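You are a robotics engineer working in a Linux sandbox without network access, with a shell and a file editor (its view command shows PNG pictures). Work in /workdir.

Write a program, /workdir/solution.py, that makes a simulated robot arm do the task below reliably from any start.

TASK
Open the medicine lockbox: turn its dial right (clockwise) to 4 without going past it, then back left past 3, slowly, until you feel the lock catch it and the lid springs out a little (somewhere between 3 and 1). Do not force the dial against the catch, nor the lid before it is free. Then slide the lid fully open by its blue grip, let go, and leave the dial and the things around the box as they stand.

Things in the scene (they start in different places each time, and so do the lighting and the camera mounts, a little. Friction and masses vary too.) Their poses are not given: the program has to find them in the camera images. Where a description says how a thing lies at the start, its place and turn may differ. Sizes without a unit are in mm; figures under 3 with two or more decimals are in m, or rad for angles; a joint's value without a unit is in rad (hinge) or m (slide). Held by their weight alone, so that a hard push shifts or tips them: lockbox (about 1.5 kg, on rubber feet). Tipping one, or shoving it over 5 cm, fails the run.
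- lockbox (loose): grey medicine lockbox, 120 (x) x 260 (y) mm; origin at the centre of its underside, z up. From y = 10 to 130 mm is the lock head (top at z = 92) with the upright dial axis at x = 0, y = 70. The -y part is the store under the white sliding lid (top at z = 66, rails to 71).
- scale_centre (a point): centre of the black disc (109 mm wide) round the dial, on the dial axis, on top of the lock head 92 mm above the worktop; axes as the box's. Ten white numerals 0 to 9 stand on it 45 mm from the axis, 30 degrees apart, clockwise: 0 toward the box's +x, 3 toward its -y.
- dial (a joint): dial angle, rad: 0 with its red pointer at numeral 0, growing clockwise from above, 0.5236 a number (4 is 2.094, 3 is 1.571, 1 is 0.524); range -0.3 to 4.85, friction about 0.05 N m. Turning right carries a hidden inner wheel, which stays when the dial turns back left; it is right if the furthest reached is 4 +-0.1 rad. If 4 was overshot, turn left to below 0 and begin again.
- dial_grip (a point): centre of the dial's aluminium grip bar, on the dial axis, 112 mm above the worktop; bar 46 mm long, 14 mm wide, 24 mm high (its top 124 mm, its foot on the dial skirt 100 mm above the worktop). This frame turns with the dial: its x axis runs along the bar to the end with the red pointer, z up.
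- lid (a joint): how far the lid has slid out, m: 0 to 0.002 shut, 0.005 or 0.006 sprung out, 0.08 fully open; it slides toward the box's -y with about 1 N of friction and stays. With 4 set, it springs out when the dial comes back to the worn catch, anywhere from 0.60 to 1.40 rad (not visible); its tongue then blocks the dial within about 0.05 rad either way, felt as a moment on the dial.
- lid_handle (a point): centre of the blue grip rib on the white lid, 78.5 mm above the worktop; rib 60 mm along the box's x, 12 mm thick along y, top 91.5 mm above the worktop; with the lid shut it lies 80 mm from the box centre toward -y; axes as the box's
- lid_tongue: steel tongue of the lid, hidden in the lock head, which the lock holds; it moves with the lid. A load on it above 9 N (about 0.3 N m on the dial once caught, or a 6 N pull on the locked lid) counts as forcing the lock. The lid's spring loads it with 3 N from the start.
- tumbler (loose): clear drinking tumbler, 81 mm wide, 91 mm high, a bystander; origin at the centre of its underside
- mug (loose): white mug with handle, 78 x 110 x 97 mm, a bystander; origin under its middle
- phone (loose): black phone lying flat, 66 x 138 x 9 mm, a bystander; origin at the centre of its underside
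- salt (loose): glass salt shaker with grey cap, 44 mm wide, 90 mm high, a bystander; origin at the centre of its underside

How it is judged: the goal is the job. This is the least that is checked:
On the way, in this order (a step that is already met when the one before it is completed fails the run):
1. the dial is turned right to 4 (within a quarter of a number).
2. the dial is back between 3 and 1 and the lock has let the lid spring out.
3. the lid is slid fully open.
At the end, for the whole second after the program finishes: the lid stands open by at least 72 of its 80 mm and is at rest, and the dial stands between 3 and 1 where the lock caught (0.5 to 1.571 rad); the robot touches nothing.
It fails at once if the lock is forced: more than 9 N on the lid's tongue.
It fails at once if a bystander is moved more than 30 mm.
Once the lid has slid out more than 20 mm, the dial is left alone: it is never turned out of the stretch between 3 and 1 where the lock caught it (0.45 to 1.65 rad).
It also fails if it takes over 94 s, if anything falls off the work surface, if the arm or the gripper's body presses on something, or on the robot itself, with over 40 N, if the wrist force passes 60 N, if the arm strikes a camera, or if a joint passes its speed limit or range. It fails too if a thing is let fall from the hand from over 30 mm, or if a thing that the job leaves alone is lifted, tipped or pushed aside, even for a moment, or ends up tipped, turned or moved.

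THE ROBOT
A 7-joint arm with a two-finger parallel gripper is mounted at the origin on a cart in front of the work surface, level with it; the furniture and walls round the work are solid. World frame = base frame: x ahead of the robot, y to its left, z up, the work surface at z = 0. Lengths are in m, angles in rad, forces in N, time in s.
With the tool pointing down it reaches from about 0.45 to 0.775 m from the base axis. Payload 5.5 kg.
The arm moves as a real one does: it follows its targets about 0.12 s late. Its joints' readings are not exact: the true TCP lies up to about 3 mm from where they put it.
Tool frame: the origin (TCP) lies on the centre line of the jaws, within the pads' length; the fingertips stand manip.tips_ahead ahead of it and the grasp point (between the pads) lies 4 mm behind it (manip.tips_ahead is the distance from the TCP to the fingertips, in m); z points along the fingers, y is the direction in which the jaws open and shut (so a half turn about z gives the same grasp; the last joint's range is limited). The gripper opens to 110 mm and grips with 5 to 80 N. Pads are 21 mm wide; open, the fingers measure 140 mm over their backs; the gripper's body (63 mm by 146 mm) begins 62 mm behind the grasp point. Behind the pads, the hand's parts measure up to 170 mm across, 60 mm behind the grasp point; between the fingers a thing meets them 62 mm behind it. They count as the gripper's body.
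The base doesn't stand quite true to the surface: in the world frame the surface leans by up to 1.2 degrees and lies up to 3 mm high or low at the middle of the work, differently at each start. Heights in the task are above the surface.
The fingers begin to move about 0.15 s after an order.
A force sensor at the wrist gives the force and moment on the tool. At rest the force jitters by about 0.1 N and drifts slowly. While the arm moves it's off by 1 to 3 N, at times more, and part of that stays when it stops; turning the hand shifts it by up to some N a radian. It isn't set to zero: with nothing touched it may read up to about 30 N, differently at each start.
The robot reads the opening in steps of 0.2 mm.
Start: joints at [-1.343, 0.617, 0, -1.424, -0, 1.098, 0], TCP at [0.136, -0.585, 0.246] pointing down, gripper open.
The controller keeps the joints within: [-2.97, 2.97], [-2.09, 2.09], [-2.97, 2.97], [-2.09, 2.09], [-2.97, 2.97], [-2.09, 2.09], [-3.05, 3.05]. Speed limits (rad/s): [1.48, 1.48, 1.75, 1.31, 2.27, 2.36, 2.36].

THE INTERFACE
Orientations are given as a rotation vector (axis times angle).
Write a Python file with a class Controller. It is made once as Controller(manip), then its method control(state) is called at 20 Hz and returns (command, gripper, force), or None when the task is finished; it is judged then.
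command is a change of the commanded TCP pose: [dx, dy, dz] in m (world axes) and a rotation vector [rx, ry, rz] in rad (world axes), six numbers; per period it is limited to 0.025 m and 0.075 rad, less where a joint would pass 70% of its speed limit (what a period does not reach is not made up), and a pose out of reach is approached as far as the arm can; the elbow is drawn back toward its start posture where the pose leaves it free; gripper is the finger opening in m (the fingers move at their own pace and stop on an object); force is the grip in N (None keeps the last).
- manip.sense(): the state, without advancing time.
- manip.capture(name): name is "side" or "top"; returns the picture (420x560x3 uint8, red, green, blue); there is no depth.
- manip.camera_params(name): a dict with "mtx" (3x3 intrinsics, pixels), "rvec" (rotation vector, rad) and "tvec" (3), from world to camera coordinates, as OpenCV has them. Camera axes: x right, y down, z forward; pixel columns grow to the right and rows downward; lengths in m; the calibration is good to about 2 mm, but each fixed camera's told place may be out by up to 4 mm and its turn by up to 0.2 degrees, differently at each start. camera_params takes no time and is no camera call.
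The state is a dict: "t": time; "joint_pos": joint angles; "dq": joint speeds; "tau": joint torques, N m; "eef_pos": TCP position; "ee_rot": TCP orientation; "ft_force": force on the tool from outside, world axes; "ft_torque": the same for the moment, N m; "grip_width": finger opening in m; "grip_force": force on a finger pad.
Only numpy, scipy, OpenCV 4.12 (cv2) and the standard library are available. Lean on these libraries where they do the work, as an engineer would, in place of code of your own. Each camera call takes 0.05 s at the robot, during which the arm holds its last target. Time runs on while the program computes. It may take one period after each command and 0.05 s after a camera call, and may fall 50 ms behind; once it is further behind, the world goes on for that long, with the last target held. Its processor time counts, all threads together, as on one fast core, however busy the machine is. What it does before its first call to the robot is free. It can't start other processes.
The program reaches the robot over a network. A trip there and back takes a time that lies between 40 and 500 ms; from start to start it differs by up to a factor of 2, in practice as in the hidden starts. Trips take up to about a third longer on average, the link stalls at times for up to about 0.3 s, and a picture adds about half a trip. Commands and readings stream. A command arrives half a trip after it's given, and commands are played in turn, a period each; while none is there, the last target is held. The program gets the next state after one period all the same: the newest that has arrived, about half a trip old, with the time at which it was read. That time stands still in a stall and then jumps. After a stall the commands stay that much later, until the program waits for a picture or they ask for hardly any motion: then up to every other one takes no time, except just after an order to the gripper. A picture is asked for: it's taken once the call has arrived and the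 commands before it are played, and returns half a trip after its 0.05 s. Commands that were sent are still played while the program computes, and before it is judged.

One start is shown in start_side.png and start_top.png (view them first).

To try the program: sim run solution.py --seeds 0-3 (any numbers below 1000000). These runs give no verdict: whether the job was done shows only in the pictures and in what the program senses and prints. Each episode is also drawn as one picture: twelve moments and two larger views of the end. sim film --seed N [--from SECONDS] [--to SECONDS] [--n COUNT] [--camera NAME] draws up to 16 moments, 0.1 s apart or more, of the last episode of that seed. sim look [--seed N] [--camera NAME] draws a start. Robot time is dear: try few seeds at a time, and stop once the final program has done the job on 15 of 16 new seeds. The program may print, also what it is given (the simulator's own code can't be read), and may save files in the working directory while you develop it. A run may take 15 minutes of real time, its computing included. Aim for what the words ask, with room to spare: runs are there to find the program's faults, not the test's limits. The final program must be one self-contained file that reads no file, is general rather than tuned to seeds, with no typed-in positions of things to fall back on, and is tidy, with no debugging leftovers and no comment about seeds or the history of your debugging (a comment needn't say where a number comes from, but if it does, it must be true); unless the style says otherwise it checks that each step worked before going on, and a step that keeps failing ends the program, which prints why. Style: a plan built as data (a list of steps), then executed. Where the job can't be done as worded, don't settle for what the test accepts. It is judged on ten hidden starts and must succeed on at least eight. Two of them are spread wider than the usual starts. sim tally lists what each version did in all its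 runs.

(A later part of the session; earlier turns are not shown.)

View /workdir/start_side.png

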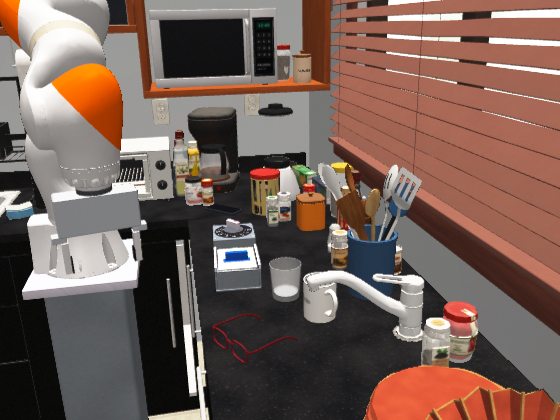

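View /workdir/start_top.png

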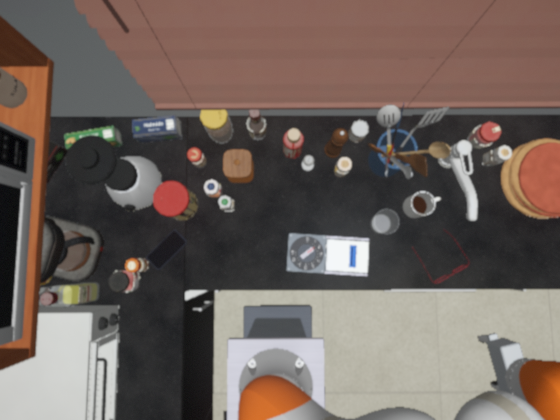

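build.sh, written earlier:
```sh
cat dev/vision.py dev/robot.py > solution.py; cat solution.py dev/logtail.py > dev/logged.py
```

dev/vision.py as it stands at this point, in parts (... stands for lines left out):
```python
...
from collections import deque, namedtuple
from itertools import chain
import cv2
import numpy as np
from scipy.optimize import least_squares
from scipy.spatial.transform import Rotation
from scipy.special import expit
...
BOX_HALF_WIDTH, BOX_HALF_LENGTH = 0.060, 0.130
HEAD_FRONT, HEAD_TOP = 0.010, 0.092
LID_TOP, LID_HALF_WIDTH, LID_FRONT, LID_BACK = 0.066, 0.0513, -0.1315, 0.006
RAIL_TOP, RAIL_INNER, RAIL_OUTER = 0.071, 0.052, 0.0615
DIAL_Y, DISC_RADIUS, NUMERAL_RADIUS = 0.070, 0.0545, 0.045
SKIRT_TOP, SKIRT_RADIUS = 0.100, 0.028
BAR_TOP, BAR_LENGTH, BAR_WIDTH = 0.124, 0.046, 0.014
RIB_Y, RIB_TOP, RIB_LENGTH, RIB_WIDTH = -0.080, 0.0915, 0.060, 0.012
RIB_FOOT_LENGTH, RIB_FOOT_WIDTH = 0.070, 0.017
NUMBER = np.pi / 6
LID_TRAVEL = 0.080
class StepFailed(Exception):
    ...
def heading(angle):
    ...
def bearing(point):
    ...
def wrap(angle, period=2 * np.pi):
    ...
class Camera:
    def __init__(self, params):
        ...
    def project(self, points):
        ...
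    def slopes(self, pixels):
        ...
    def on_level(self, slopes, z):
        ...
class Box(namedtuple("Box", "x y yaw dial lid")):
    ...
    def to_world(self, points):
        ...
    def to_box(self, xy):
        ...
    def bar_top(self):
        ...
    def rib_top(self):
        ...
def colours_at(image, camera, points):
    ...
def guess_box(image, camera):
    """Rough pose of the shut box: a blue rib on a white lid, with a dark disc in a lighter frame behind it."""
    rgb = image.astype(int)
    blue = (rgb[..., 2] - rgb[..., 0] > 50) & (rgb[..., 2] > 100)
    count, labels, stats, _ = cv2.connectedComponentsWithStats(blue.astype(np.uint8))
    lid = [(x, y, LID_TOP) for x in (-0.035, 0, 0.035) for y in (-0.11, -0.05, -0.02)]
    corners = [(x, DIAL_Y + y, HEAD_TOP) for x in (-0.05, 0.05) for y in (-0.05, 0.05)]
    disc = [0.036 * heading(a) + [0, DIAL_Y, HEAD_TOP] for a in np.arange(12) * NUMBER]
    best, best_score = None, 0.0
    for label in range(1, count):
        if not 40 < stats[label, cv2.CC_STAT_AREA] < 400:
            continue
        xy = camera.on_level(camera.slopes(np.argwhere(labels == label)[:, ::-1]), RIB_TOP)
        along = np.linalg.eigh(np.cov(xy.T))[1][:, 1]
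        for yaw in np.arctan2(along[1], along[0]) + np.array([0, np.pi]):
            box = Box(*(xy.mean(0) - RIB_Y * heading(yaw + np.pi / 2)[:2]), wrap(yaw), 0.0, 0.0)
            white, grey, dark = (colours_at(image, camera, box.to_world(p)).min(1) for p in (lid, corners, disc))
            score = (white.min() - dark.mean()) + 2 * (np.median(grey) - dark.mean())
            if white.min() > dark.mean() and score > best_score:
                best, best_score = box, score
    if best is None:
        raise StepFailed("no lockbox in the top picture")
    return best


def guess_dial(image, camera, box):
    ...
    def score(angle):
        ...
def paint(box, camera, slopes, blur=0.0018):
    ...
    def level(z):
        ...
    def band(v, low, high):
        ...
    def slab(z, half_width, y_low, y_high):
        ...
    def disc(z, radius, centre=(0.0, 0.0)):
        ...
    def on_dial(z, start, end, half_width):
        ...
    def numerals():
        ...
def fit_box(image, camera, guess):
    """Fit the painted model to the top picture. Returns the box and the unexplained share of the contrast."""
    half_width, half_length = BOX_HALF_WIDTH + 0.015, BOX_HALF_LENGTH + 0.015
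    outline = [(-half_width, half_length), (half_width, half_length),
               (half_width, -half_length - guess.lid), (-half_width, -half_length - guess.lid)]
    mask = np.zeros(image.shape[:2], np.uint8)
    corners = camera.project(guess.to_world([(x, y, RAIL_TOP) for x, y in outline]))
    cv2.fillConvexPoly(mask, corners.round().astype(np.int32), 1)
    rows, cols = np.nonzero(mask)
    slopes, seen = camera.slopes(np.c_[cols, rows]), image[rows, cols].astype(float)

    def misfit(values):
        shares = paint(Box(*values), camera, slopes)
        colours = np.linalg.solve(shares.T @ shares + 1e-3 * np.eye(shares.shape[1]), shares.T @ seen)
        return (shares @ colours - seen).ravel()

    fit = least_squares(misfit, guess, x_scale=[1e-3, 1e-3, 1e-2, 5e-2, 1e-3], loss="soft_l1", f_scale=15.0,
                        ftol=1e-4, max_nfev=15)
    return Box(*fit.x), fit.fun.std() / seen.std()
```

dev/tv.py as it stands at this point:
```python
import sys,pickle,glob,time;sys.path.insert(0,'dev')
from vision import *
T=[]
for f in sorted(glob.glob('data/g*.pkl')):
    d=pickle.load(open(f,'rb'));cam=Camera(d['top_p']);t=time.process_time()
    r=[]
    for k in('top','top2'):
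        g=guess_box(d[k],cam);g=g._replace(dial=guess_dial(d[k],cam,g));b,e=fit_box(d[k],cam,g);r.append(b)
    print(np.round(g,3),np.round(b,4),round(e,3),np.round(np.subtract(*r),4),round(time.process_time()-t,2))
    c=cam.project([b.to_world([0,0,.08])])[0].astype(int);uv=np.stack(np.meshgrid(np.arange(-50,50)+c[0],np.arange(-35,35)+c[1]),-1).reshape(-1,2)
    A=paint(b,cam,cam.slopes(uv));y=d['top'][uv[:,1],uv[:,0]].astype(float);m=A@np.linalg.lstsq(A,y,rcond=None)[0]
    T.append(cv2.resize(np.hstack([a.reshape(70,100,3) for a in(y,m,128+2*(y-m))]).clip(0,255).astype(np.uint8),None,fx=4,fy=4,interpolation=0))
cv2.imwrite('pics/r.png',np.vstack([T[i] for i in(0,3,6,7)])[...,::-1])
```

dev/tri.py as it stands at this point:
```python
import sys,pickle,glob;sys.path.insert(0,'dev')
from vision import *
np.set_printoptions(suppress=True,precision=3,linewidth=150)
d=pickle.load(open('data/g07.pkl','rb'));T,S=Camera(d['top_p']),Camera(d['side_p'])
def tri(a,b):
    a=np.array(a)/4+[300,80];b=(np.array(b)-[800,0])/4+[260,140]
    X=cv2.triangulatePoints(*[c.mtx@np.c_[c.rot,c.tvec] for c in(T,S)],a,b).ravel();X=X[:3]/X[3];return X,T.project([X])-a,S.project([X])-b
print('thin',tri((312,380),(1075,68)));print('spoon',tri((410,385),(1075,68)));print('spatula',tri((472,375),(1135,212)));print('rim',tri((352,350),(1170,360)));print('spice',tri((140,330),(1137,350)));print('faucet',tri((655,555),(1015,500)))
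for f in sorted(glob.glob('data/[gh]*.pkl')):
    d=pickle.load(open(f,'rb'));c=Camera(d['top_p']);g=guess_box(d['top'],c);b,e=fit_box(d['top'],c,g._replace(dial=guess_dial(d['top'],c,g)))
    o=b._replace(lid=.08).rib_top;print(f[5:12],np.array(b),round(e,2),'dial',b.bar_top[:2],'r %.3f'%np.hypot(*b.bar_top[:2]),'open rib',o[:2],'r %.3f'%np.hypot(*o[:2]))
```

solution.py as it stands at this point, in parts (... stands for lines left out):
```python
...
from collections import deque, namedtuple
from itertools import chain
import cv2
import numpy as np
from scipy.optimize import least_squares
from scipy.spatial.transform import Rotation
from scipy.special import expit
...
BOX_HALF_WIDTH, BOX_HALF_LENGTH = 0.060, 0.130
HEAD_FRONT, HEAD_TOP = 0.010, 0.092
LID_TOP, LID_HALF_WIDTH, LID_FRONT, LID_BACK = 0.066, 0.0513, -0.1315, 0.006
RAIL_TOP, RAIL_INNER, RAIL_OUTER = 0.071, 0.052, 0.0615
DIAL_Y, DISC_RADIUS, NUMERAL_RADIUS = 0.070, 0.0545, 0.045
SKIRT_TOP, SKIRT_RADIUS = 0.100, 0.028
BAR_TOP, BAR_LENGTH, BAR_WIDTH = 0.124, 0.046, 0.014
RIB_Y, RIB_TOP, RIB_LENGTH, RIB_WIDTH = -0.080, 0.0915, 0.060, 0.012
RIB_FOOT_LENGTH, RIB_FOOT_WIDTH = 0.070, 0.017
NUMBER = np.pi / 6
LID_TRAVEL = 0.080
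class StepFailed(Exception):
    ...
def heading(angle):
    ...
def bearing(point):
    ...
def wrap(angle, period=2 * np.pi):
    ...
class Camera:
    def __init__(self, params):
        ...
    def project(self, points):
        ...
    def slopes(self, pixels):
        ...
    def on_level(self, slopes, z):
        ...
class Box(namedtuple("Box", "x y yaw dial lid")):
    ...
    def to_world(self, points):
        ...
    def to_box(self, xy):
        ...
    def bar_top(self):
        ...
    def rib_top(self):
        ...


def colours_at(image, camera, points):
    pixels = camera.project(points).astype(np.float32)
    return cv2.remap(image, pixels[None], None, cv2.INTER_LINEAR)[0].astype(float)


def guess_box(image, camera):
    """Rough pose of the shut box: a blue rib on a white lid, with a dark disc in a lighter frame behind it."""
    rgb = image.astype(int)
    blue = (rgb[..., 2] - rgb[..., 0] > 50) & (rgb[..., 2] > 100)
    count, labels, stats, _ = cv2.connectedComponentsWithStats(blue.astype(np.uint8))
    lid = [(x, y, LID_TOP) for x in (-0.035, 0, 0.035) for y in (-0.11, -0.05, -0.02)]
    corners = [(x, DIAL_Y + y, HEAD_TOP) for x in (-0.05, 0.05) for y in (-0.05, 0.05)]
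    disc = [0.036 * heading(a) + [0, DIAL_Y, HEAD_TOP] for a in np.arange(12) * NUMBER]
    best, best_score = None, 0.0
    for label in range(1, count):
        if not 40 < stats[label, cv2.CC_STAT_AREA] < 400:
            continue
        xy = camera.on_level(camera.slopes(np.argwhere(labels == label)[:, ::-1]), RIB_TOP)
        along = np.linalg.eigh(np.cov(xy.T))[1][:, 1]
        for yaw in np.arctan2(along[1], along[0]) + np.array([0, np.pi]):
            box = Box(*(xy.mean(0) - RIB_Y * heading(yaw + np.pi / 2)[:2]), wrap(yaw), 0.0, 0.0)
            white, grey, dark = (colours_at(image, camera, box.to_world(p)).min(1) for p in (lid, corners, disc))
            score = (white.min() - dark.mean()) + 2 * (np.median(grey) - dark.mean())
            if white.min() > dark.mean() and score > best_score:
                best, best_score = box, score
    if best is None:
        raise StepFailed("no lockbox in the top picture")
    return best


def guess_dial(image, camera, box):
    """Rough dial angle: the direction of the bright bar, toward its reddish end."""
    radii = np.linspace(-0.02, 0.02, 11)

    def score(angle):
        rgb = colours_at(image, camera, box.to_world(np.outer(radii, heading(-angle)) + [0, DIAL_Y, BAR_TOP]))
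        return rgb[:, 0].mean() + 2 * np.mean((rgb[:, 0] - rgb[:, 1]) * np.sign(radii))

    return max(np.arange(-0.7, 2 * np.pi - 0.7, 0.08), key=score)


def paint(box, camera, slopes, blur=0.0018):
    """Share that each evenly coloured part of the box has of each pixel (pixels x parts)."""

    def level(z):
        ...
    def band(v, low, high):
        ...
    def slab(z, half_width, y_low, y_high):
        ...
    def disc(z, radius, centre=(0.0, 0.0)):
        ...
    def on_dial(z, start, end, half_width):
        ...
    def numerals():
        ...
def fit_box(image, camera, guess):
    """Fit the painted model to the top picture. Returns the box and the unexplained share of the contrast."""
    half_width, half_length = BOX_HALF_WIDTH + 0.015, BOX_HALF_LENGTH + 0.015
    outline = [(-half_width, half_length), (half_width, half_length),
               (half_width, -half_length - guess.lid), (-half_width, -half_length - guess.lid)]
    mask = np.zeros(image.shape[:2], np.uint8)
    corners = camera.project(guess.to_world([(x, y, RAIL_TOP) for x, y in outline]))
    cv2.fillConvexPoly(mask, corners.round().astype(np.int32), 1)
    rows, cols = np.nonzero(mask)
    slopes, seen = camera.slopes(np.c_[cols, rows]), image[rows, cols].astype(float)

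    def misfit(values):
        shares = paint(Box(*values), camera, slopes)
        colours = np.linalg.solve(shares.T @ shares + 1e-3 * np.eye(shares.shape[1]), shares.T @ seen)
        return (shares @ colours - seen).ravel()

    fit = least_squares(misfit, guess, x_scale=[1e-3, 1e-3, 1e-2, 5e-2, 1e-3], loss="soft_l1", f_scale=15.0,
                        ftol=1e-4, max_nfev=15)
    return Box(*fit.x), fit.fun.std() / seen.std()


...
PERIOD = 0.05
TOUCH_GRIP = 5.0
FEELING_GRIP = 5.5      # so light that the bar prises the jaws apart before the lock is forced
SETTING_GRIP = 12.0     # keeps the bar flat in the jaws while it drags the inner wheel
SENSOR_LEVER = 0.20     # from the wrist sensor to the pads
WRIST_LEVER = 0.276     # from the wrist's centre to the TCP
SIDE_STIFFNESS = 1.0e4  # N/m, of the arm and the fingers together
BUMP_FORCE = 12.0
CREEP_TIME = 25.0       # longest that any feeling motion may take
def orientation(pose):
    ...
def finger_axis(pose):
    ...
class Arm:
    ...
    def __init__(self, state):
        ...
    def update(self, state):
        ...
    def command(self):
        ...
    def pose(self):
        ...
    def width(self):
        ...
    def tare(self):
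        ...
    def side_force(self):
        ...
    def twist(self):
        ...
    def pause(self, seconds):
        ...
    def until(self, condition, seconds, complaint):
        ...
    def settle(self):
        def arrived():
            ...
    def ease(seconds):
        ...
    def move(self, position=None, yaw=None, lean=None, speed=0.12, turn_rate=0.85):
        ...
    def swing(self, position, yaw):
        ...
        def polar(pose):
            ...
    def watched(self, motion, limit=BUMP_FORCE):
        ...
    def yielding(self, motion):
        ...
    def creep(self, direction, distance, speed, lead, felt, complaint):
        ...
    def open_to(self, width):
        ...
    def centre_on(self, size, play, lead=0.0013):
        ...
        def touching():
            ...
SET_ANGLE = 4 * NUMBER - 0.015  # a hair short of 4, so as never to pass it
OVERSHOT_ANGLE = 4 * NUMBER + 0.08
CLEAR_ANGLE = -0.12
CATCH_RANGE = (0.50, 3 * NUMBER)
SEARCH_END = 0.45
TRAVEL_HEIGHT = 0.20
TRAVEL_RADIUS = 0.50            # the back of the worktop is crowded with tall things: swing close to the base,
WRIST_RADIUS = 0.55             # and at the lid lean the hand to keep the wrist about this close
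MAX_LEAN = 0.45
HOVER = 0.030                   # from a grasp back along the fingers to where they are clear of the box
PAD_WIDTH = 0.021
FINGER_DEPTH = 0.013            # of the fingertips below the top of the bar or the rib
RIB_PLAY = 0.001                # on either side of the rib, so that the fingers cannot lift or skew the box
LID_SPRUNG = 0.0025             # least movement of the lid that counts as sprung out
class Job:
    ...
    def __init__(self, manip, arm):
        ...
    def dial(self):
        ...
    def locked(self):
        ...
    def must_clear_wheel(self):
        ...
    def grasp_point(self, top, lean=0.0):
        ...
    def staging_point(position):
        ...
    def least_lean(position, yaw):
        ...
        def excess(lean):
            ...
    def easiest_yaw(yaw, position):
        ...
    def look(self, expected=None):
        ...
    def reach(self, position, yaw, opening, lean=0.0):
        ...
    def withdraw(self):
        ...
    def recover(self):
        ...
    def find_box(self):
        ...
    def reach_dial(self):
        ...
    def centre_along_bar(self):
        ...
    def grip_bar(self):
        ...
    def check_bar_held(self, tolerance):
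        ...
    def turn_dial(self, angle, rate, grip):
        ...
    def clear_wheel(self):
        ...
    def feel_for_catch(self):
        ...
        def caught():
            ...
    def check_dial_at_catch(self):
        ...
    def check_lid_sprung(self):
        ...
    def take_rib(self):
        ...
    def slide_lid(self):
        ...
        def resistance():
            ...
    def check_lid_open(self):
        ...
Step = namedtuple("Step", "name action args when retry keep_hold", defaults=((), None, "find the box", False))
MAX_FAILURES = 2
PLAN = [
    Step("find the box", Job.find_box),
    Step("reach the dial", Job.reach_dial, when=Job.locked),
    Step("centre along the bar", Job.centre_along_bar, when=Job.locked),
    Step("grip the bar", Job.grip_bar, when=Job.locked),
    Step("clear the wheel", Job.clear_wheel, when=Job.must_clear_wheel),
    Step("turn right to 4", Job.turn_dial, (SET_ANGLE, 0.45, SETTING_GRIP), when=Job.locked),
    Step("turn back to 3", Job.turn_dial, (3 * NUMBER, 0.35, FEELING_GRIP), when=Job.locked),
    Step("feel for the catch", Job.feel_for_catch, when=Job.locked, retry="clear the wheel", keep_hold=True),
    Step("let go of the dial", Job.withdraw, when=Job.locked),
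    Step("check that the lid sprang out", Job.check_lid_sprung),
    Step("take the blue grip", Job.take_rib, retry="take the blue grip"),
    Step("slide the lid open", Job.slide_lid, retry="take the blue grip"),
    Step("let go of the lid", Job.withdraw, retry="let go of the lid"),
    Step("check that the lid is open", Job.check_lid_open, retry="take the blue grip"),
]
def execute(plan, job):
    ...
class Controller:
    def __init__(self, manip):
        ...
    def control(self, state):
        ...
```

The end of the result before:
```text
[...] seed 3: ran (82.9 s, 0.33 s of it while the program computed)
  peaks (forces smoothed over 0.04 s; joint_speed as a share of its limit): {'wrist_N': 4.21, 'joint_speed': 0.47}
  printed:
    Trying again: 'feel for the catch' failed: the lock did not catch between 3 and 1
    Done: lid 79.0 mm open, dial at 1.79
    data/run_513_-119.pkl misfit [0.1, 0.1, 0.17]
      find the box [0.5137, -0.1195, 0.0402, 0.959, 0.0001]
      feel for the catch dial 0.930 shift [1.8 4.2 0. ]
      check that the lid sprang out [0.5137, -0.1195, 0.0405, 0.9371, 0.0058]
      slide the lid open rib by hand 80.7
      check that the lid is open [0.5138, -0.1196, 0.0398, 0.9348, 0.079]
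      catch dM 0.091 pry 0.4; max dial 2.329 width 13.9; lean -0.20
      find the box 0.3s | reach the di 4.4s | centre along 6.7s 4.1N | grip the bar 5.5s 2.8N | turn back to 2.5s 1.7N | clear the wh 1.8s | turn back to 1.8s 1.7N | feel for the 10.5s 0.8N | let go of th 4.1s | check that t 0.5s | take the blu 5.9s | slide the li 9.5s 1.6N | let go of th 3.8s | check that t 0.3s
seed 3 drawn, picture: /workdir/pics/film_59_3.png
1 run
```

```bash
cd /workdir; cat > dev/t2.py <<'E'
import sys,pickle,glob;sys.path.insert(0,'dev')
src=open('dev/vision.py').read().replace("fit.fun.std() / seen.std()","(fit.fun.std()/seen.std(),np.abs(fit.fun).mean()/seen.std())");exec(src)
T=[]
for f in sorted(glob.glob('data/run*')):
    ims=pickle.load(open(f,'rb'))['ims'];im,p,g,b,e=ims[-1];c=Camera(p);B=Box(*b)
    print(f,np.round(fit_box(im,c,Box(*g))[1],2),'shut pic as open',np.round(np.hstack(fit_box(ims[0][0],c,B))[4:],3),'flipped',np.round(fit_box(ims[0][0],c,Box(*ims[0][3])._replace(yaw=b[2]+np.pi))[1],2),'elsewhere',np.round(fit_box(im,c,B._replace(x=B.x+.15))[1],2))
    u=c.project([B.to_world([0,-.04,.08])])[0].astype(int);t=cv2.resize(im[u[1]-50:u[1]+50,u[0]-70:u[0]+70],None,fx=3,fy=3,interpolation=2)
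    for P in(B.rib_top,B.bar_top):cv2.circle(t,tuple(((c.project([P])[0]-u+[70.5,50.5])*3).astype(int).tolist()),2,(0,255,0),-1)
    T.append(t)
cv2.imwrite('pics/r.png',np.vstack([np.hstack(T[:3]),np.hstack(T[3:6])])[...,::-1])
E
OPENBLAS_NUM_THREADS=1 python3 dev/t2.py
```

View /workdir/pics/r.png

```bash
cd /workdir; sed -n '/^# -* the arm/,$p' solution.py
```

```text
data/run_428_76.pkl [0.21 0.11] shut pic as open [0.076 0.554 0.317] flipped [0.28 0.19] elsewhere [0.83 0.4 ]
data/run_461_-212.pkl [0.36 0.2 ] shut pic as open [0.078 0.614 0.381] flipped [0.31 0.21] elsewhere [0.82 0.49]
data/run_468_-140.pkl [0.14 0.09] shut pic as open [0.075 0.514 0.281] flipped [0.31 0.21] elsewhere [0.97 0.42]
data/run_511_-219.pkl [0.27 0.17] shut pic as open [0.075 0.548 0.331] flipped [0.34 0.24] elsewhere [0.78 0.49]
data/run_513_-119.pkl [0.17 0.11] shut pic as open [0.076 0.522 0.294] flipped [0.32 0.22] elsewhere [0.81 0.4 ]
data/run_597_-154.pkl [0.26 0.15] shut pic as open [0.076 0.555 0.328] flipped [0.34 0.24] elsewhere [0.88 0.56]
data/run_597_-187.pkl [0.21 0.12] shut pic as open [0.076 0.547 0.307] flipped [0.31 0.22] elsewhere [0.86 0.59]
```

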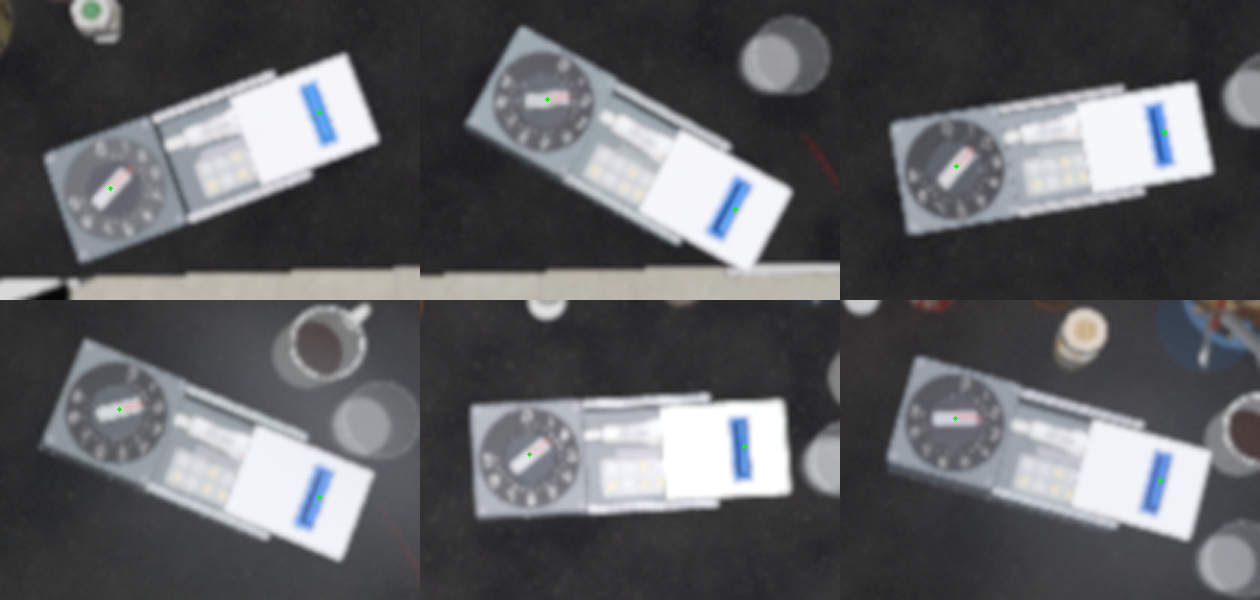

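```text
# ---------------------------------------------------------------- the arm
PERIOD = 0.05
TOUCH_GRIP = 5.0
FEELING_GRIP = 5.5      # so light that the bar prises the jaws apart before the lock is forced
SETTING_GRIP = 12.0     # keeps the bar flat in the jaws while it drags the inner wheel
SENSOR_LEVER = 0.20     # from the wrist sensor to the pads
WRIST_LEVER = 0.276     # from the wrist's centre to the TCP
SIDE_STIFFNESS = 1.0e4  # N/m, of the arm and the fingers together
BUMP_FORCE = 12.0
CREEP_TIME = 25.0       # longest that any feeling motion may take


def orientation(pose):
    return Rotation.from_euler("ZYX", [pose[3], -pose[4], np.pi])


def finger_axis(pose):
    return orientation(pose).apply([0.0, 0.0, 1.0])


class Arm:
    """Motions of the hand, as generators that yield once a period.

    A pose is (x, y, z, yaw, lean). Yaw is the direction of the pads' width, and the jaws move at right angles
    to it; lean tips the fingers from straight down toward that direction.
    """

    def __init__(self, state):
        self.state, self.fresh = state, True
        self.recent = deque([state], maxlen=4)
        self.target = self.pose
        self.sent = self.pose
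        self.opening, self.grip = state["grip_width"], TOUCH_GRIP
        self.tare()

    def update(self, state):
        self.fresh = state["t"] > self.state["t"]
        self.state = state
        if self.fresh:
            self.recent.append(state)

    def command(self):
        turn = (orientation(self.target) * orientation(self.sent).inv()).as_rotvec()
        shift, self.sent = self.target[:3] - self.sent[:3], self.target.copy()
        return np.r_[shift, turn], self.opening, self.grip

    # ---- sensing
    @property
    def pose(self):
        x_axis = Rotation.from_rotvec(self.state["ee_rot"]).apply([1.0, 0.0, 0.0])
        joints = self.state["joint_pos"]
        unwound = np.pi + joints[0] - joints[6]
        return np.r_[self.state["eef_pos"], unwound + wrap(bearing(x_axis) - unwound), np.arcsin(x_axis[2])]

    @property
    def width(self):
        return self.state["grip_width"]

    def tare(self):
        self.force_zero = np.mean([s["ft_force"] for s in self.recent], axis=0)
        self.moment_zero = np.mean([s["ft_torque"] for s in self.recent], axis=0)

    @property
    def side_force(self):
        """Force across the fingers, from the wrist moment, which is much quieter than the force."""
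        moment = self.state["ft_torque"] - self.moment_zero
        return np.cross(moment, finger_axis(self.target)) / SENSOR_LEVER

    @property
    def twist(self):
        return self.state["ft_torque"][2] - self.moment_zero[2]

    # ---- moving
    def pause(self, seconds):
        for _ in range(round(seconds / PERIOD)):
            yield

    def until(self, condition, seconds, complaint):
        for _ in range(round(seconds / PERIOD)):
            if condition():
                return
            yield
        raise StepFailed(complaint)

    def settle(self):
        def arrived():
            error = self.pose - self.target
            return np.linalg.norm(error[:3]) < 0.0007 and np.linalg.norm(error[3:]) < 0.004

        yield from self.until(arrived, 3.0, "the arm did not reach its target")

    @staticmethod
    def ease(seconds):
        """The share of a move that is done after each period, with a smooth start and stop."""
        count = int(np.ceil(max(seconds, 0.4) / PERIOD))
        return (1 - np.cos(np.linspace(0, np.pi, count + 1))) / 2

    def move(self, position=None, yaw=None, lean=None, speed=0.12, turn_rate=0.85):
        """Straight move at the given mean speeds; what is not given stays as it is."""
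        given, now = (position, yaw, lean), (self.target[:3], *self.target[3:])
        change = np.hstack([old if new is None else new for new, old in zip(given, now)]) - self.target
        seconds = max(np.linalg.norm(change[:3]) / speed, abs(change[3]) / turn_rate, abs(change[4]) / 0.25)
        for share in np.diff(self.ease(seconds)):
            self.target = self.target + share * change
            yield

    def swing(self, position, yaw):
        """Long move of the upright hand on an arc round the base."""

        def polar(pose):
            return np.r_[np.hypot(*pose[:2]), bearing(pose), pose[2:4]]

        start = polar(self.target)
        change = polar(np.r_[position, yaw]) - start
        seconds = np.abs(np.r_[change, change[3] - change[1]]) / [0.12, 0.50, 0.12, 0.85, 0.85]
        for share in self.ease(seconds.max())[1:]:
            radius, angle, *rest = start + share * change
            self.target = np.r_[radius * heading(angle)[:2], rest, 0.0]
            yield

    def watched(self, motion, limit=BUMP_FORCE):
        """Run a motion, and break it off if the hand meets a force above the limit."""
        for _ in motion:
            force = self.state["ft_force"] - self.force_zero
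            if max(np.linalg.norm(self.side_force), abs(force[2])) > limit:
                self.target = self.pose
                raise StepFailed("the hand met an unexpected force")
            yield

    def yielding(self, motion):
        """Run a motion while the hand gives way to side forces, and so stays on the axis of what it holds."""
        for _ in motion:
            if self.fresh:
                self.target[:3] += self.side_force / SIDE_STIFFNESS * PERIOD / 0.8
            yield

    def creep(self, direction, distance, speed, lead, felt, complaint):
        """Advance until felt() is true, which it must be within the distance.

        The target never leads the last reading by more than `lead`, which bounds the overshoot on any link.
        """
        start, gone = self.target.copy(), 0.0
        for _ in range(round(CREEP_TIME / PERIOD)):
            if self.fresh and felt():
                return
            seen = (self.pose - start) @ direction
            if seen > distance - lead / 2:
                break
            step = np.clip(min(seen + lead, distance) - gone, 0.0, speed * PERIOD)
            self.target, gone = self.target + step * direction, gone + step
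            yield
        raise StepFailed(complaint)

    def open_to(self, width):
        self.opening, self.grip = width, TOUCH_GRIP
        yield from self.until(lambda: abs(self.width - width) < 0.001, 2.5, "the fingers did not reach their opening")

    def centre_on(self, size, play, lead=0.0013):
        """Close the jaws slowly until a finger touches the thing between them, then centre the hand on it."""
        yield from self.settle()
        self.tare()
        jaws = heading(self.target[3] + np.pi / 2)
        self.opening = size + 2 * play

        def touching():
            return abs(self.side_force @ jaws) > 0.5 or self.state["grip_force"] > 0.5

        yield from self.until(lambda: touching() or self.width < self.opening + lead, 2.5, "the fingers did not close")
        for _ in range(round(CREEP_TIME / PERIOD)):
            if touching() or self.width < size - 0.002:
                break
            self.opening = min(self.opening, max(self.opening - 0.008 * PERIOD, self.width - lead))
            yield
        if not touching():
            raise StepFailed("the fingers found nothing between them")
        push = self.side_force @ jaws
        offset = np.sign(push) * max(self.width - size, 0.0) / 2 + push / SIDE_STIFFNESS
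        self.opening = self.width + 0.004
        yield from self.move(self.target[:3] + offset * jaws, speed=0.012)
        yield from self.open_to(self.opening)
        yield from self.settle()


# ---------------------------------------------------------------- the job
SET_ANGLE = 4 * NUMBER - 0.015  # a hair short of 4, so as never to pass it
OVERSHOT_ANGLE = 4 * NUMBER + 0.08
CLEAR_ANGLE = -0.12
CATCH_RANGE = (0.50, 3 * NUMBER)
SEARCH_END = 0.45
TRAVEL_HEIGHT = 0.20
TRAVEL_RADIUS = 0.50            # the back of the worktop is crowded with tall things: swing close to the base,
WRIST_RADIUS = 0.55             # and at the lid lean the hand to keep the wrist about this close
MAX_LEAN = 0.45
HOVER = 0.030                   # from a grasp back along the fingers to where they are clear of the box
PAD_WIDTH = 0.021
FINGER_DEPTH = 0.013            # of the fingertips below the top of the bar or the rib
RIB_PLAY = 0.001                # on either side of the rib, so that the fingers cannot lift or skew the box
LID_SPRUNG = 0.0025             # least movement of the lid that counts as sprung out


class Job:
    """The actions of the plan. Each raises StepFailed if it does not have its effect."""

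    def __init__(self, manip, arm):
        self.manip, self.arm = manip, arm
        self.lookout = self.staging_point(arm.pose)
        self.box = None
        self.shut_lid = None        # what the pictures give for the lid while it is shut
        self.shift = np.zeros(3)    # from where the camera puts the box to where the fingers find it
        self.zero_yaw = None        # hand yaw that holds the dial at 0
        self.doubt = 0.009          # how far the dial may be from where it is thought to be
        self.wheel_wrong = False

    @property
    def dial(self):
        return self.zero_yaw - self.arm.pose[3]

    def locked(self):
        return self.box.lid - self.shut_lid < LID_SPRUNG

    def must_clear_wheel(self):
        return self.locked() and self.wheel_wrong

    def grasp_point(self, top, lean=0.0):
        """TCP position that puts the lowest edge of the fingers FINGER_DEPTH below the given top."""
        overhang = self.manip.tips_ahead * np.cos(lean) + PAD_WIDTH / 2 * abs(np.sin(lean))
        return top + self.shift + [0.0, 0.0, overhang - FINGER_DEPTH]

    @staticmethod
    def staging_point(position):
        """Where a swing to or from the position ends or begins."""
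        return min(np.hypot(*position[:2]), TRAVEL_RADIUS) * heading(bearing(position)) + [0.0, 0.0, TRAVEL_HEIGHT]

    @staticmethod
    def least_lean(position, yaw):
        """The smallest lean that brings the wrist within WRIST_RADIUS of the base, or nearest to that."""

        def excess(lean):
            wrist = position - WRIST_LEVER * np.sin(lean) * heading(yaw)
            return max(np.hypot(*wrist[:2]) - WRIST_RADIUS, 0.0), abs(lean)

        return min(np.linspace(-MAX_LEAN, MAX_LEAN, 19), key=excess)

    @staticmethod
    def easiest_yaw(yaw, position):
        """Of the hand yaws that give the same grasp, the one nearest the middle of the last joint's range."""
        middle = np.pi + bearing(position)
        return middle + wrap(yaw - middle, np.pi)

    def look(self, expected=None):
        image, camera = self.manip.capture("top"), Camera(self.manip.camera_params("top"))
        guess = expected or guess_box(image, camera)
        box, misfit = fit_box(image, camera, guess._replace(dial=guess_dial(image, camera, guess)))
        yield
        if misfit > 0.4:
            raise StepFailed("the top picture does not match the lockbox")
        self.box = box

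    def reach(self, position, yaw, opening, lean=0.0):
        arm = self.arm
        arm.opening = opening
        yield from arm.swing(self.staging_point(position), yaw)
        yield from arm.move(position - HOVER * finger_axis(np.r_[position, yaw, lean]), lean=lean)
        yield from arm.settle()
        arm.tare()
        yield from arm.watched(chain(arm.move(position, speed=0.028), arm.settle()))

    def withdraw(self):
        """Let go, back away, and swing out of the top camera's view of the box."""
        arm = self.arm
        if arm.target[2] < TRAVEL_HEIGHT - 0.005:
            yield from arm.open_to(min(arm.width + 0.022, 0.10))
            yield from arm.move(arm.target[:3] - HOVER * finger_axis(arm.target), speed=0.06)
        yield from arm.move(self.staging_point(arm.target), lean=0.0)
        yield from arm.swing(self.lookout, arm.target[3] + bearing(self.lookout) - bearing(arm.target))

    def recover(self):
        """Come to rest, take the arm's actual pose as its target, and withdraw."""
        yield from self.arm.pause(1.0)
        self.arm.target, self.arm.sent = self.arm.pose, self.arm.pose
        yield from self.withdraw()

    # ---- the dial
    def find_box(self):
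        yield from self.look()
        if self.shut_lid is None:
            self.shut_lid = self.box.lid
        self.wheel_wrong |= self.box.dial > OVERSHOT_ANGLE

    def reach_dial(self):
        position, middle = self.grasp_point(self.box.bar_top), (SET_ANGLE + CLEAR_ANGLE) / 2
        self.zero_yaw = self.easiest_yaw(self.box.yaw - middle, position) + middle
        across = self.easiest_yaw(self.zero_yaw - self.box.dial + np.pi / 2, position)
        yield from self.reach(position, across, BAR_LENGTH + 0.034)

    def centre_along_bar(self):
        yield from self.arm.centre_on(BAR_LENGTH, self.doubt)
        yield from self.arm.open_to(BAR_LENGTH + 0.030)
        yield from self.arm.watched(self.arm.move(yaw=self.zero_yaw - self.box.dial))

    def grip_bar(self):
        arm = self.arm
        yield from arm.centre_on(BAR_WIDTH, self.doubt)
        arm.opening = BAR_WIDTH + 0.001
        yield from arm.pause(0.2)
        arm.opening = 0.0
        yield from arm.until(lambda: arm.state["grip_force"] > 0.8 * TOUCH_GRIP, 2.5, "the fingers did not grip")
        yield from arm.yielding(arm.pause(0.4))
        self.check_bar_held(0.001)
        self.shift[:2], self.doubt = (arm.target[:3] - self.box.bar_top)[:2], 0.002

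    def check_bar_held(self, tolerance):
        if abs(self.arm.width - BAR_WIDTH) > tolerance:
            raise StepFailed(f"the bar does not lie flat in the jaws ({1000 * self.arm.width:.1f} mm open)")

    def turn_dial(self, angle, rate, grip):
        arm = self.arm
        arm.grip = grip
        for _ in arm.watched(arm.yielding(chain(arm.move(yaw=self.zero_yaw - angle, turn_rate=rate), arm.settle()))):
            self.check_bar_held(0.003)
            yield
        self.check_bar_held(0.0013)

    def clear_wheel(self):
        yield from self.turn_dial(CLEAR_ANGLE, 0.4, FEELING_GRIP)
        self.wheel_wrong = False

    def feel_for_catch(self):
        """Turn slowly left until the dial is blocked, then ease it off the tongue.

        Friction ripples and the sensor's zero drifts as the hand turns, so a high moment alone proves nothing:
        the catch is a steep rise of the moment that also begins to prise the jaws apart.
        """
        arm, trail = self.arm, []

        def caught():
            trail.append((self.dial, arm.twist, arm.width))
            angles, twists, widths = np.transpose(trail)
            behind = angles - self.dial
            rise = twists[behind < 0.04].max() - arm.twist
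            prised = arm.width - widths[behind < 0.12].min()
            return (rise > 0.06 and prised > 0.0001) or prised > 0.0014

        search = arm.creep(np.array([0.0, 0.0, 0.0, 1.0, 0.0]), self.dial - SEARCH_END, 0.12, 0.028, caught,
                           "the lock did not catch between 3 and 1")
        try:
            yield from arm.watched(arm.yielding(search))
        except StepFailed:
            self.wheel_wrong = self.dial < CATCH_RANGE[0]
            raise
        yield from self.turn_dial(self.dial + 0.05, 0.3, FEELING_GRIP)

    def check_dial_at_catch(self):
        if not CATCH_RANGE[0] <= self.box.dial <= CATCH_RANGE[1]:
            raise StepFailed(f"the dial stands at {self.box.dial / NUMBER:.1f}, not between 3 and 1")

    def check_lid_sprung(self):
        yield from self.look(self.box._replace(lid=self.shut_lid + LID_SPRUNG))
        if self.locked():
            raise StepFailed("the lid has not sprung out")
        self.check_dial_at_catch()

    # ---- the lid
    def take_rib(self):
        rib = self.box.rib_top - RIB_PLAY * heading(self.box.yaw + np.pi / 2)
        yaw = self.easiest_yaw(self.box.yaw, rib)
        lean = self.least_lean(self.box._replace(lid=LID_TRAVEL).rib_top, yaw)
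        yield from self.reach(self.grasp_point(rib, lean), yaw, 0.040, lean)
        yield from self.arm.watched(self.arm.open_to(RIB_WIDTH + 0.010))
        self.arm.tare()
        for opening in np.linspace(self.arm.opening, RIB_WIDTH + 2 * RIB_PLAY, 12):
            self.arm.opening = opening
            yield from self.arm.watched(self.arm.pause(PERIOD), 5.0)

    def slide_lid(self):
        """Slide the lid out briskly, and the last of the way slowly until its end stop is felt."""
        arm, outward = self.arm, -heading(self.box.yaw + np.pi / 2)
        start, drag = arm.target[:3].copy(), []
        nearly_open = start + max(LID_TRAVEL - self.box.lid - 0.0025, 0.0) * outward

        def resistance():
            return -arm.side_force @ outward

        try:
            for _ in arm.watched(chain(arm.move(nearly_open, speed=0.030), arm.settle()), 5.0):
                drag.append(resistance())
                yield
            limit = max(np.median(drag), 1.0) + 0.7
            yield from arm.creep(np.r_[outward, 0.0, 0.0], 0.009, 0.002, 0.00025, lambda: resistance() > limit,
                                 "the lid's end stop was not felt")
        finally:
            self.box = self.box._replace(lid=min(self.box.lid + (arm.pose[:3] - start) @ outward, LID_TRAVEL))
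        arm.target[:3] -= RIB_PLAY * outward

    def check_lid_open(self):
        yield from self.look(self.box)
        if self.box.lid < LID_TRAVEL - 0.005:
            raise StepFailed(f"the lid stands only {1000 * self.box.lid:.0f} mm open")
        self.check_dial_at_catch()


# A step is skipped if it has a `when` that does not hold. One that fails sends the plan back to the step
# named in `retry`; the hand withdraws first, unless the step says `keep_hold`.
Step = namedtuple("Step", "name action args when retry keep_hold", defaults=((), None, "find the box", False))
MAX_FAILURES = 2

PLAN = [
    Step("find the box", Job.find_box),
    Step("reach the dial", Job.reach_dial, when=Job.locked),
    Step("centre along the bar", Job.centre_along_bar, when=Job.locked),
    Step("grip the bar", Job.grip_bar, when=Job.locked),
    Step("clear the wheel", Job.clear_wheel, when=Job.must_clear_wheel),
    Step("turn right to 4", Job.turn_dial, (SET_ANGLE, 0.45, SETTING_GRIP), when=Job.locked),
    Step("turn back to 3", Job.turn_dial, (3 * NUMBER, 0.35, FEELING_GRIP), when=Job.locked),
    Step("feel for the catch", Job.feel_for_catch, when=Job.locked, retry="clear the wheel", keep_hold=True),
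    Step("let go of the dial", Job.withdraw, when=Job.locked),
    Step("check that the lid sprang out", Job.check_lid_sprung),
    Step("take the blue grip", Job.take_rib, retry="take the blue grip"),
    Step("slide the lid open", Job.slide_lid, retry="take the blue grip"),
    Step("let go of the lid", Job.withdraw, retry="let go of the lid"),
    Step("check that the lid is open", Job.check_lid_open, retry="take the blue grip"),
]


def execute(plan, job):
    names = [step.name for step in plan]
    failures = dict.fromkeys(names, 0)
    index = 0
    while index < len(plan):
        step = plan[index]
        try:
            if step.when is None or step.when(job):
                yield from step.action(job, *step.args)
            index += 1
        except StepFailed as failure:
            failures[step.name] += 1
            give_up = failures[step.name] >= MAX_FAILURES
            print(f"{'Giving up' if give_up else 'Trying again'}: '{step.name}' failed: {failure}")
            if give_up or not step.keep_hold:
                yield from job.recover()
            if give_up:
                return
            index = names.index(step.retry)
    print(f"Done: lid {1000 * job.box.lid:.1f} mm open, dial at {job.box.dial / NUMBER:.2f}")


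class Controller:
    def __init__(self, manip):
        self.manip = manip
        self.arm = self.run = None

    def control(self, state):
        if self.arm is None:
            self.arm = Arm(state)
            self.run = execute(PLAN, Job(self.manip, self.arm))
        self.arm.update(state)
        try:
            next(self.run)
        except StopIteration:
            return None
        except StepFailed as failure:
            print(f"Giving up: could not withdraw: {failure}")
            return None
        return self.arm.command()
```

```bash
cd /workdir; python3 - <<'E'
s=open('dev/robot.py').read()
def rep(a,b):
    global s
    assert s.count(a)==1,a
    s=s.replace(a,b)
def between(a,b,new):
    global s
    i=s.index(a);j=s.index(b,i);s=s[:i]+new+s[j:]
rep("def watched(self, motion, limit=BUMP_FORCE)","def watched(self, motion, side_limit=BUMP_FORCE)")
rep("meets a force above the limit.","meets too large a force.")
rep("if max(np.linalg.norm(self.side_force), abs(force[2])) > limit:","if np.linalg.norm(self.side_force) > side_limit or abs(force[2]) > BUMP_FORCE:")
between("        guess = expected or","        self.box = box",'''        guesses = [expected] if expected else guess_boxes(image, camera)
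        box, misfit = min((fit_box(image, camera, guess) for guess in guesses), key=lambda fit: fit[1])
        yield
        if misfit > 0.45:
            raise StepFailed("the top picture does not match the lockbox")
''')
rep('''until the dial is blocked, then ease it off the tongue.''','''until the dial is blocked.''')
rep('''            raise
        yield from self.turn_dial(''','''            raise

    def ease_off_catch(self):
        yield from self.turn_dial(''')
between("# A step is skipped","MAX_FAILURES",'''# A step is skipped if it has a `when` that does not hold. After a failure the hand withdraws and the plan goes
# back to the step named in `retry`, unless the condition of a `shortcut` (condition, step) lets it keep its hold.
Step = namedtuple("Step", "name action args when retry shortcut", defaults=((), None, "find the box", None))
''')
rep('''when=Job.locked, retry="clear the wheel", keep_hold=True),
''','''when=Job.locked,
         shortcut=(Job.must_clear_wheel, "clear the wheel")),
    Step("ease off the catch", Job.ease_off_catch, when=Job.locked),
''')
between("            give_up = failures",'    print(f"Done','''            if failures[step.name] >= MAX_FAILURES:
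                print(f"Giving up: '{step.name}' failed again: {failure}")
                yield from job.recover()
                return
            print(f"Trying again: '{step.name}' failed: {failure}")
            if step.shortcut and step.shortcut[0](job):
                index = names.index(step.shortcut[1])
            else:
                yield from job.recover()
                index = names.index(step.retry)
''')
between("TRAVEL_RADIUS = 0.50","MAX_LEAN",'''TRAVEL_RADIUS = 0.50            # swings stay close to the base, clear of tall things at the back of the worktop
WRIST_RADIUS = 0.55             # for the same reason the hand leans at the lid, to keep the wrist this close
''')
open('dev/robot.py','w').write(s)
s=open('dev/vision.py').read()
rep('''def guess_box(image, camera):
    """Rough pose of the shut box: a blue rib on a white lid, with a dark disc in a lighter frame behind it."""''','''def guess_boxes(image, camera):
    """The likeliest rough poses of the box: a blue rib on a white lid, a dark disc in a lighter frame behind it."""''')
rep("    best, best_score = None, 0.0\n","    scored = []\n")
between("            score = (white.min()","def guess_dial",'''            if white.min() > dark.mean():
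                scored.append((white.min() + 2 * np.median(grey) - 3 * dark.mean(), box))
    if not scored:
        raise StepFailed("no lockbox in the top picture")
    return [box for _, box in sorted(scored, reverse=True)[:3]]


''')
rep("    half_width, half_length = BOX","    guess = guess._replace(dial=guess_dial(image, camera, guess))\n    half_width, half_length = BOX")
open('dev/vision.py','w').write(s)
E
sh dev/build.sh; awk 'length>120' solution.py; cat > dev/t3.py <<'E'
import sys,pickle,glob,time;sys.path.insert(0,'.')
from solution import *
rng=np.random.default_rng(0);W=[]
def go(im,c):
    r=sorted((fit_box(im,c,g) for g in guess_boxes(im,c)),key=lambda f:f[1]);return r[0],(r[1][1] if len(r)>1 else 9)
for f in sorted(glob.glob('data/[gh]*.pkl')):
    d=pickle.load(open(f,'rb'));c=Camera(d['top_p']);t=time.time();(b,e),e2=go(d['top'],c);t=time.time()-t
    im=(d['top']*rng.choice([.55,1.3])*rng.uniform(.88,1.12,3)).clip(0,255).astype(np.uint8);(b2,e3),_=go(im,c)
    W.append(np.r_[e,e2,e3,np.abs(np.subtract(b,b2)),t])
np.set_printoptions(suppress=True,precision=4);W=np.array(W);print(W.min(0),W.max(0),sep='\n')
E
OPENBLAS_NUM_THREADS=1 python3 dev/t3.py
```

```text
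Traceback (most recent call last):
  File "/workdir/dev/t3.py", line 8, in <module>
    im=(d['top']*rng.choice([.55,1.3])*rng.uniform(.88,1.12,3)).clip(0,255).astype(np.uint8);(b2,e3),_=go(im,c)
                                                                                                       ~~^^^^^^
  File "/workdir/dev/t3.py", line 5, in go
    r=sorted((fit_box(im,c,g) for g in guess_boxes(im,c)),key=lambda f:f[1]);return r[0],(r[1][1] if len(r)>1 else 9)
                                       ~~~~~~~~~~~^^^^^^
  File "/workdir/solution.py", line 108, in guess_boxes
    raise StepFailed("no lockbox in the top picture")
solution.StepFailed: no lockbox in the top picture
```

```bash
cd /workdir; python3 - <<'E'
s=open('dev/vision.py').read()
a='''    rgb = image.astype(int)
    blue = (rgb[..., 2] - rgb[..., 0] > 50) & (rgb[..., 2] > 100)
'''
assert a in s
s=s.replace(a,"    blue = image[..., 2] > 1.35 * image[..., 0] + 12\n")
open('dev/vision.py','w').write(s)
E
sh dev/build.sh; OPENBLAS_NUM_THREADS=1 python3 dev/t3.py
```

```text
[0.0756 0.0931 0.0591 0.     0.     0.     0.     0.     0.2048]
[0.1299 9.     0.1826 0.0469 0.1156 3.1438 3.6328 0.0406 1.5272]
```

```bash
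cd /workdir; sed -i 's/^    W.append/    if abs(b.yaw-b2.yaw)>.02 or abs(b.dial-b2.dial)>.04 or e2<.2: print(f,im.mean()\/d["top"].mean(),np.round(b,3),e,e2,np.round(b2,3),e3,[np.round(g,2) for g in guess_boxes(im,c)]);cv2.imwrite("pics\/b%d.png"%len(W),im[...,::-1])\n    W.append/' dev/t3.py; OPENBLAS_NUM_THREADS=1 python3 dev/t3.py
```

```text
data/g02.pkl 1.3477966980789906 [ 5.170e-01 -4.500e-02  4.560e-01  1.031e+00  1.000e-03] 0.10091134346818566 0.14497725503963704 [ 0.517 -0.045  0.456  1.034  0.002] 0.13849155620823586 [array([ 0.51, -0.04,  0.46,  0.  ,  0.  ]), array([ 0.81, -0.27, -0.15,  0.  ,  0.  ]), array([ 0.58, -0.19, -2.69,  0.  ,  0.  ])]
data/g03.pkl 1.2182366421259658 [ 0.528 -0.212 -0.235  0.811 -0.001] 0.0882002369791285 0.1846084250164579 [ 0.528 -0.212 -0.235  0.814 -0.001] 0.10711875876134731 [array([ 0.53, -0.21, -0.24,  0.  ,  0.  ]), array([ 0.8 , -0.27, -0.1 ,  0.  ,  0.  ]), array([ 0.49, -0.36,  2.9 ,  0.  ,  0.  ])]
data/g05.pkl 1.2142325849729894 [ 5.280e-01 -6.400e-02  1.130e-01  1.031e+00  1.000e-03] 0.08847802760013444 0.1992168353200733 [ 0.528 -0.064  0.113  1.031  0.002] 0.10752950671431222 [array([ 0.53, -0.06,  0.11,  0.  ,  0.  ]), array([ 0.8 , -0.27, -0.13,  0.  ,  0.  ]), array([ 0.54, -0.22, -3.03,  0.  ,  0.  ])]
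data/g10.pkl 0.5788195101287484 [ 0.549 -0.148 -2.886  0.747 -0.04 ] 0.09093327470946527 0.09310285664277991 [ 0.519 -0.032  0.253  0.927  0.   ] 0.09253598033216168 [array([ 0.52, -0.03,  0.25,  0.  ,  0.  ]), array([ 0.56, -0.19, -2.89,  0.  ,  0.  ])]
data/h8743744889.pkl 1.2302386161221865 [ 0.472 -0.002  0.634  1.011  0.   ] 0.0919335901764356 0.11954551355711056 [ 4.72e-01 -2.00e-03  6.34e-01  1.01e+00  1.00e-03] 0.11513985721805593 [array([ 0.47, -0.  ,  0.63,  0.  ,  0.  ]), array([0.79, 0.49, 0.81, 0.  , 0.  ]), array([ 0.56, -0.13, -2.51,  0.  ,  0.  ])]
data/h8744650322.pkl 0.5631940825111016 [ 5.430e-01 -3.500e-02 -3.630e-01  1.067e+00  1.000e-03] 0.08953461424267539 0.19786595626768097 [ 5.430e-01 -3.500e-02 -3.630e-01  1.066e+00  1.000e-03] 0.08891248883800158 [array([ 0.54, -0.03, -0.37,  0.  ,  0.  ]), array([ 0.81, -0.27, -0.17,  0.  ,  0.  ]), array([ 0.48, -0.18,  2.77,  0.  ,  0.  ])]
data/h8747010986.pkl 1.190492006301581 [ 0.515 -0.038  0.405  1.101  0.   ] 0.07557341250938168 0.17473576854533546 [ 0.562 -0.148 -2.739  4.734 -0.039] 0.0591030050444437 [array([ 0.51, -0.04,  0.4 ,  0.  ,  0.  ]), array([ 0.8 , -0.26, -0.09,  0.  ,  0.  ]), array([ 0.58, -0.18, -2.74,  0.  ,  0.  ])]
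data/h8759175504.pkl 1.2436979529796208 [0.498 0.011 0.626 0.946 0.   ] 0.09067478629546458 0.26578353541304856 [0.498 0.011 0.625 4.088 0.   ] 0.12334927788343843 [array([0.5 , 0.01, 0.63, 0.  , 0.  ]), array([ 0.59, -0.12, -2.52,  0.  ,  0.  ])]
data/h8772730044.pkl 1.350780367977518 [ 0.533 -0.099  0.094  0.819  0.001] 0.09208379456004352 0.3418793135395217 [ 5.330e-01 -9.900e-02  9.400e-02  3.965e+00  2.000e-03] 0.13936432537182156 [array([ 0.53, -0.1 ,  0.09,  0.  ,  0.  ]), array([ 0.8 , -0.28, -0.11,  0.  ,  0.  ]), array([ 0.54, -0.26, -3.05,  0.  ,  0.  ])]
data/h8788408391.pkl 0.5528485949494172 [ 0.558 -0.092 -0.523  0.92   0.001] 0.08289081132635766 0.1756687568795532 [ 0.558 -0.092 -0.523  0.92   0.001] 0.08147108874048559 [array([ 0.56, -0.09, -0.52,  0.  ,  0.  ]), array([ 0.48, -0.23,  2.62,  0.  ,  0.  ])]
data/h8812344474.pkl 1.2545167091508944 [ 0.509 -0.074  0.266  1.014  0.   ] 0.08830668852173827 0.6469275301742713 [ 0.541 -0.189 -2.876 -1.487 -0.04 ] 0.1016892287892196 [array([ 0.51, -0.07,  0.27,  0.  ,  0.  ]), array([ 0.55, -0.23, -2.87,  0.  ,  0.  ])]
data/h8822111963.pkl 0.5275708209109695 [4.450e-01 6.700e-02 3.670e-01 1.229e+00 1.000e-03] 0.10992805558006383 0.1920119214123691 [4.450e-01 6.700e-02 3.670e-01 1.229e+00 1.000e-03] 0.10997786926988043 [array([0.44, 0.07, 0.37, 0.  , 0.  ]), array([ 0.5 , -0.08, -2.78,  0.  ,  0.  ])]
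data/h8828568910.pkl 1.3197575251583558 [ 0.425 -0.11  -0.201  0.765  0.001] 0.07898465892182133 0.3686173346083981 [ 4.250e-01 -1.100e-01 -2.010e-01  3.907e+00  1.000e-03] 0.11722132845746076 [array([ 0.42, -0.11, -0.19,  0.  ,  0.  ]), array([ 0.81, -0.27, -0.1 ,  0.  ,  0.  ]), array([ 0.39, -0.26,  2.95,  0.  ,  0.  ])]
[0.0756 0.0931 0.0591 0.     0.     0.     0.     0.     0.227 ]
[0.1299 9.     0.1826 0.0469 0.1156 3.1438 3.6328 0.0406 2.1009]
```

```bash
cd /workdir; python3 - <<'E'
s=open('dev/vision.py').read()
def rep(a,b):
    global s
    assert s.count(a)==1,a
    s=s.replace(a,b)
def between(a,b,new):
    global s
    i=s.index(a);j=s.index(b,i);s=s[:i]+new+s[j:]
rep("a dark disc in a lighter frame behind it.","then a dark disc with a bright middle.")
rep("The likeliest rough poses of the box:","Rough poses of the box, likeliest first:")
between("            white, grey, dark =","    if not scored",'''            white, grey, dark, bar = (colours_at(image, camera, box.to_world(points)).min(1)
                                      for points in (lid, corners, disc, [(0, DIAL_Y, BAR_TOP)]))
            if white.min() > dark.mean():
                scored.append((white.min() + 2 * np.median(grey) + bar[0] - 4 * dark.mean(), box))
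''')
rep('''    if not scored:
        raise StepFailed("no lockbox in the top picture")
''','')
between("        rgb = colours_at(image, camera, box.to_world(np.outer","    return max(np.arange",'''        def along_bar(distances, z):
            return colours_at(image, camera, box.to_world(np.outer(distances, heading(-angle)) + [0, DIAL_Y, z]))

        top, tips = along_bar(radii, BAR_TOP), along_bar([0.026, -0.026], SKIRT_TOP)
        stripe, pointer = top[:, 0] - top[:, 1], tips[:, 0] - tips[:, 1]
        return top[:, 0].mean() + 2 * np.mean(stripe * np.sign(radii)) + 0.5 * (pointer[0] - pointer[1])

''')
s+='''

def locate_box(image, camera, expected=None):
    for guess in [expected] if expected else guess_boxes(image, camera):
        box, misfit = fit_box(image, camera, guess)
        if misfit < 0.45 and -0.006 < box.lid < LID_TRAVEL + 0.006:
            return box
    raise StepFailed("the top picture does not show the lockbox as it should be")
'''
open('dev/vision.py','w').write(s)
s=open('dev/robot.py').read()
between('        image, camera = self.manip.capture','    def reach(self','''        self.box = locate_box(self.manip.capture("top"), Camera(self.manip.camera_params("top")), expected)
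        yield

''')
open('dev/robot.py','w').write(s)
E
sh dev/build.sh; awk 'length>120' solution.py; cat > dev/t3.py <<'E'
import sys,pickle,glob,time;sys.path.insert(0,'.')
from solution import *
rng=np.random.default_rng(0);W=[]
for f in sorted(glob.glob('data/[gh]*.pkl')):
    d=pickle.load(open(f,'rb'));c=Camera(d['top_p']);b=locate_box(d['top'],c)
    for g in(.55,1.3):
        im=(d['top']*g*rng.uniform(.88,1.12,3)).clip(0,255).astype(np.uint8);b2=locate_box(im,c)
        W.append(np.r_[b,np.abs(np.subtract(b,b2)),abs(wrap(guess_boxes(im,c)[0].yaw-b.yaw))])
np.set_printoptions(suppress=True,precision=4,linewidth=150);W=np.array(W);print(W.min(0),W.max(0),sep='\n')
for f in glob.glob('data/run*'):
    for im,p,g,b,e in pickle.load(open(f,'rb'))['ims'][1:]: print(np.abs(np.subtract(locate_box(im,Camera(p),Box(*g)),b)).max().round(4),end=' ')
E
OPENBLAS_NUM_THREADS=1 python3 dev/t3.py
```

```text
[ 0.4254 -0.2415 -0.547   0.6977 -0.0013  0.      0.      0.      0.      0.      0.    ]
[0.5973 0.0764 0.6336 1.2338 0.0026 0.0003 0.0002 0.0013 0.0085 0.0014 0.0185]
0.0 0.0 0.0 0.0001 0.0 0.0 0.0 0.0001 0.0 0.0 0.0 0.0 0.0 0.0
```

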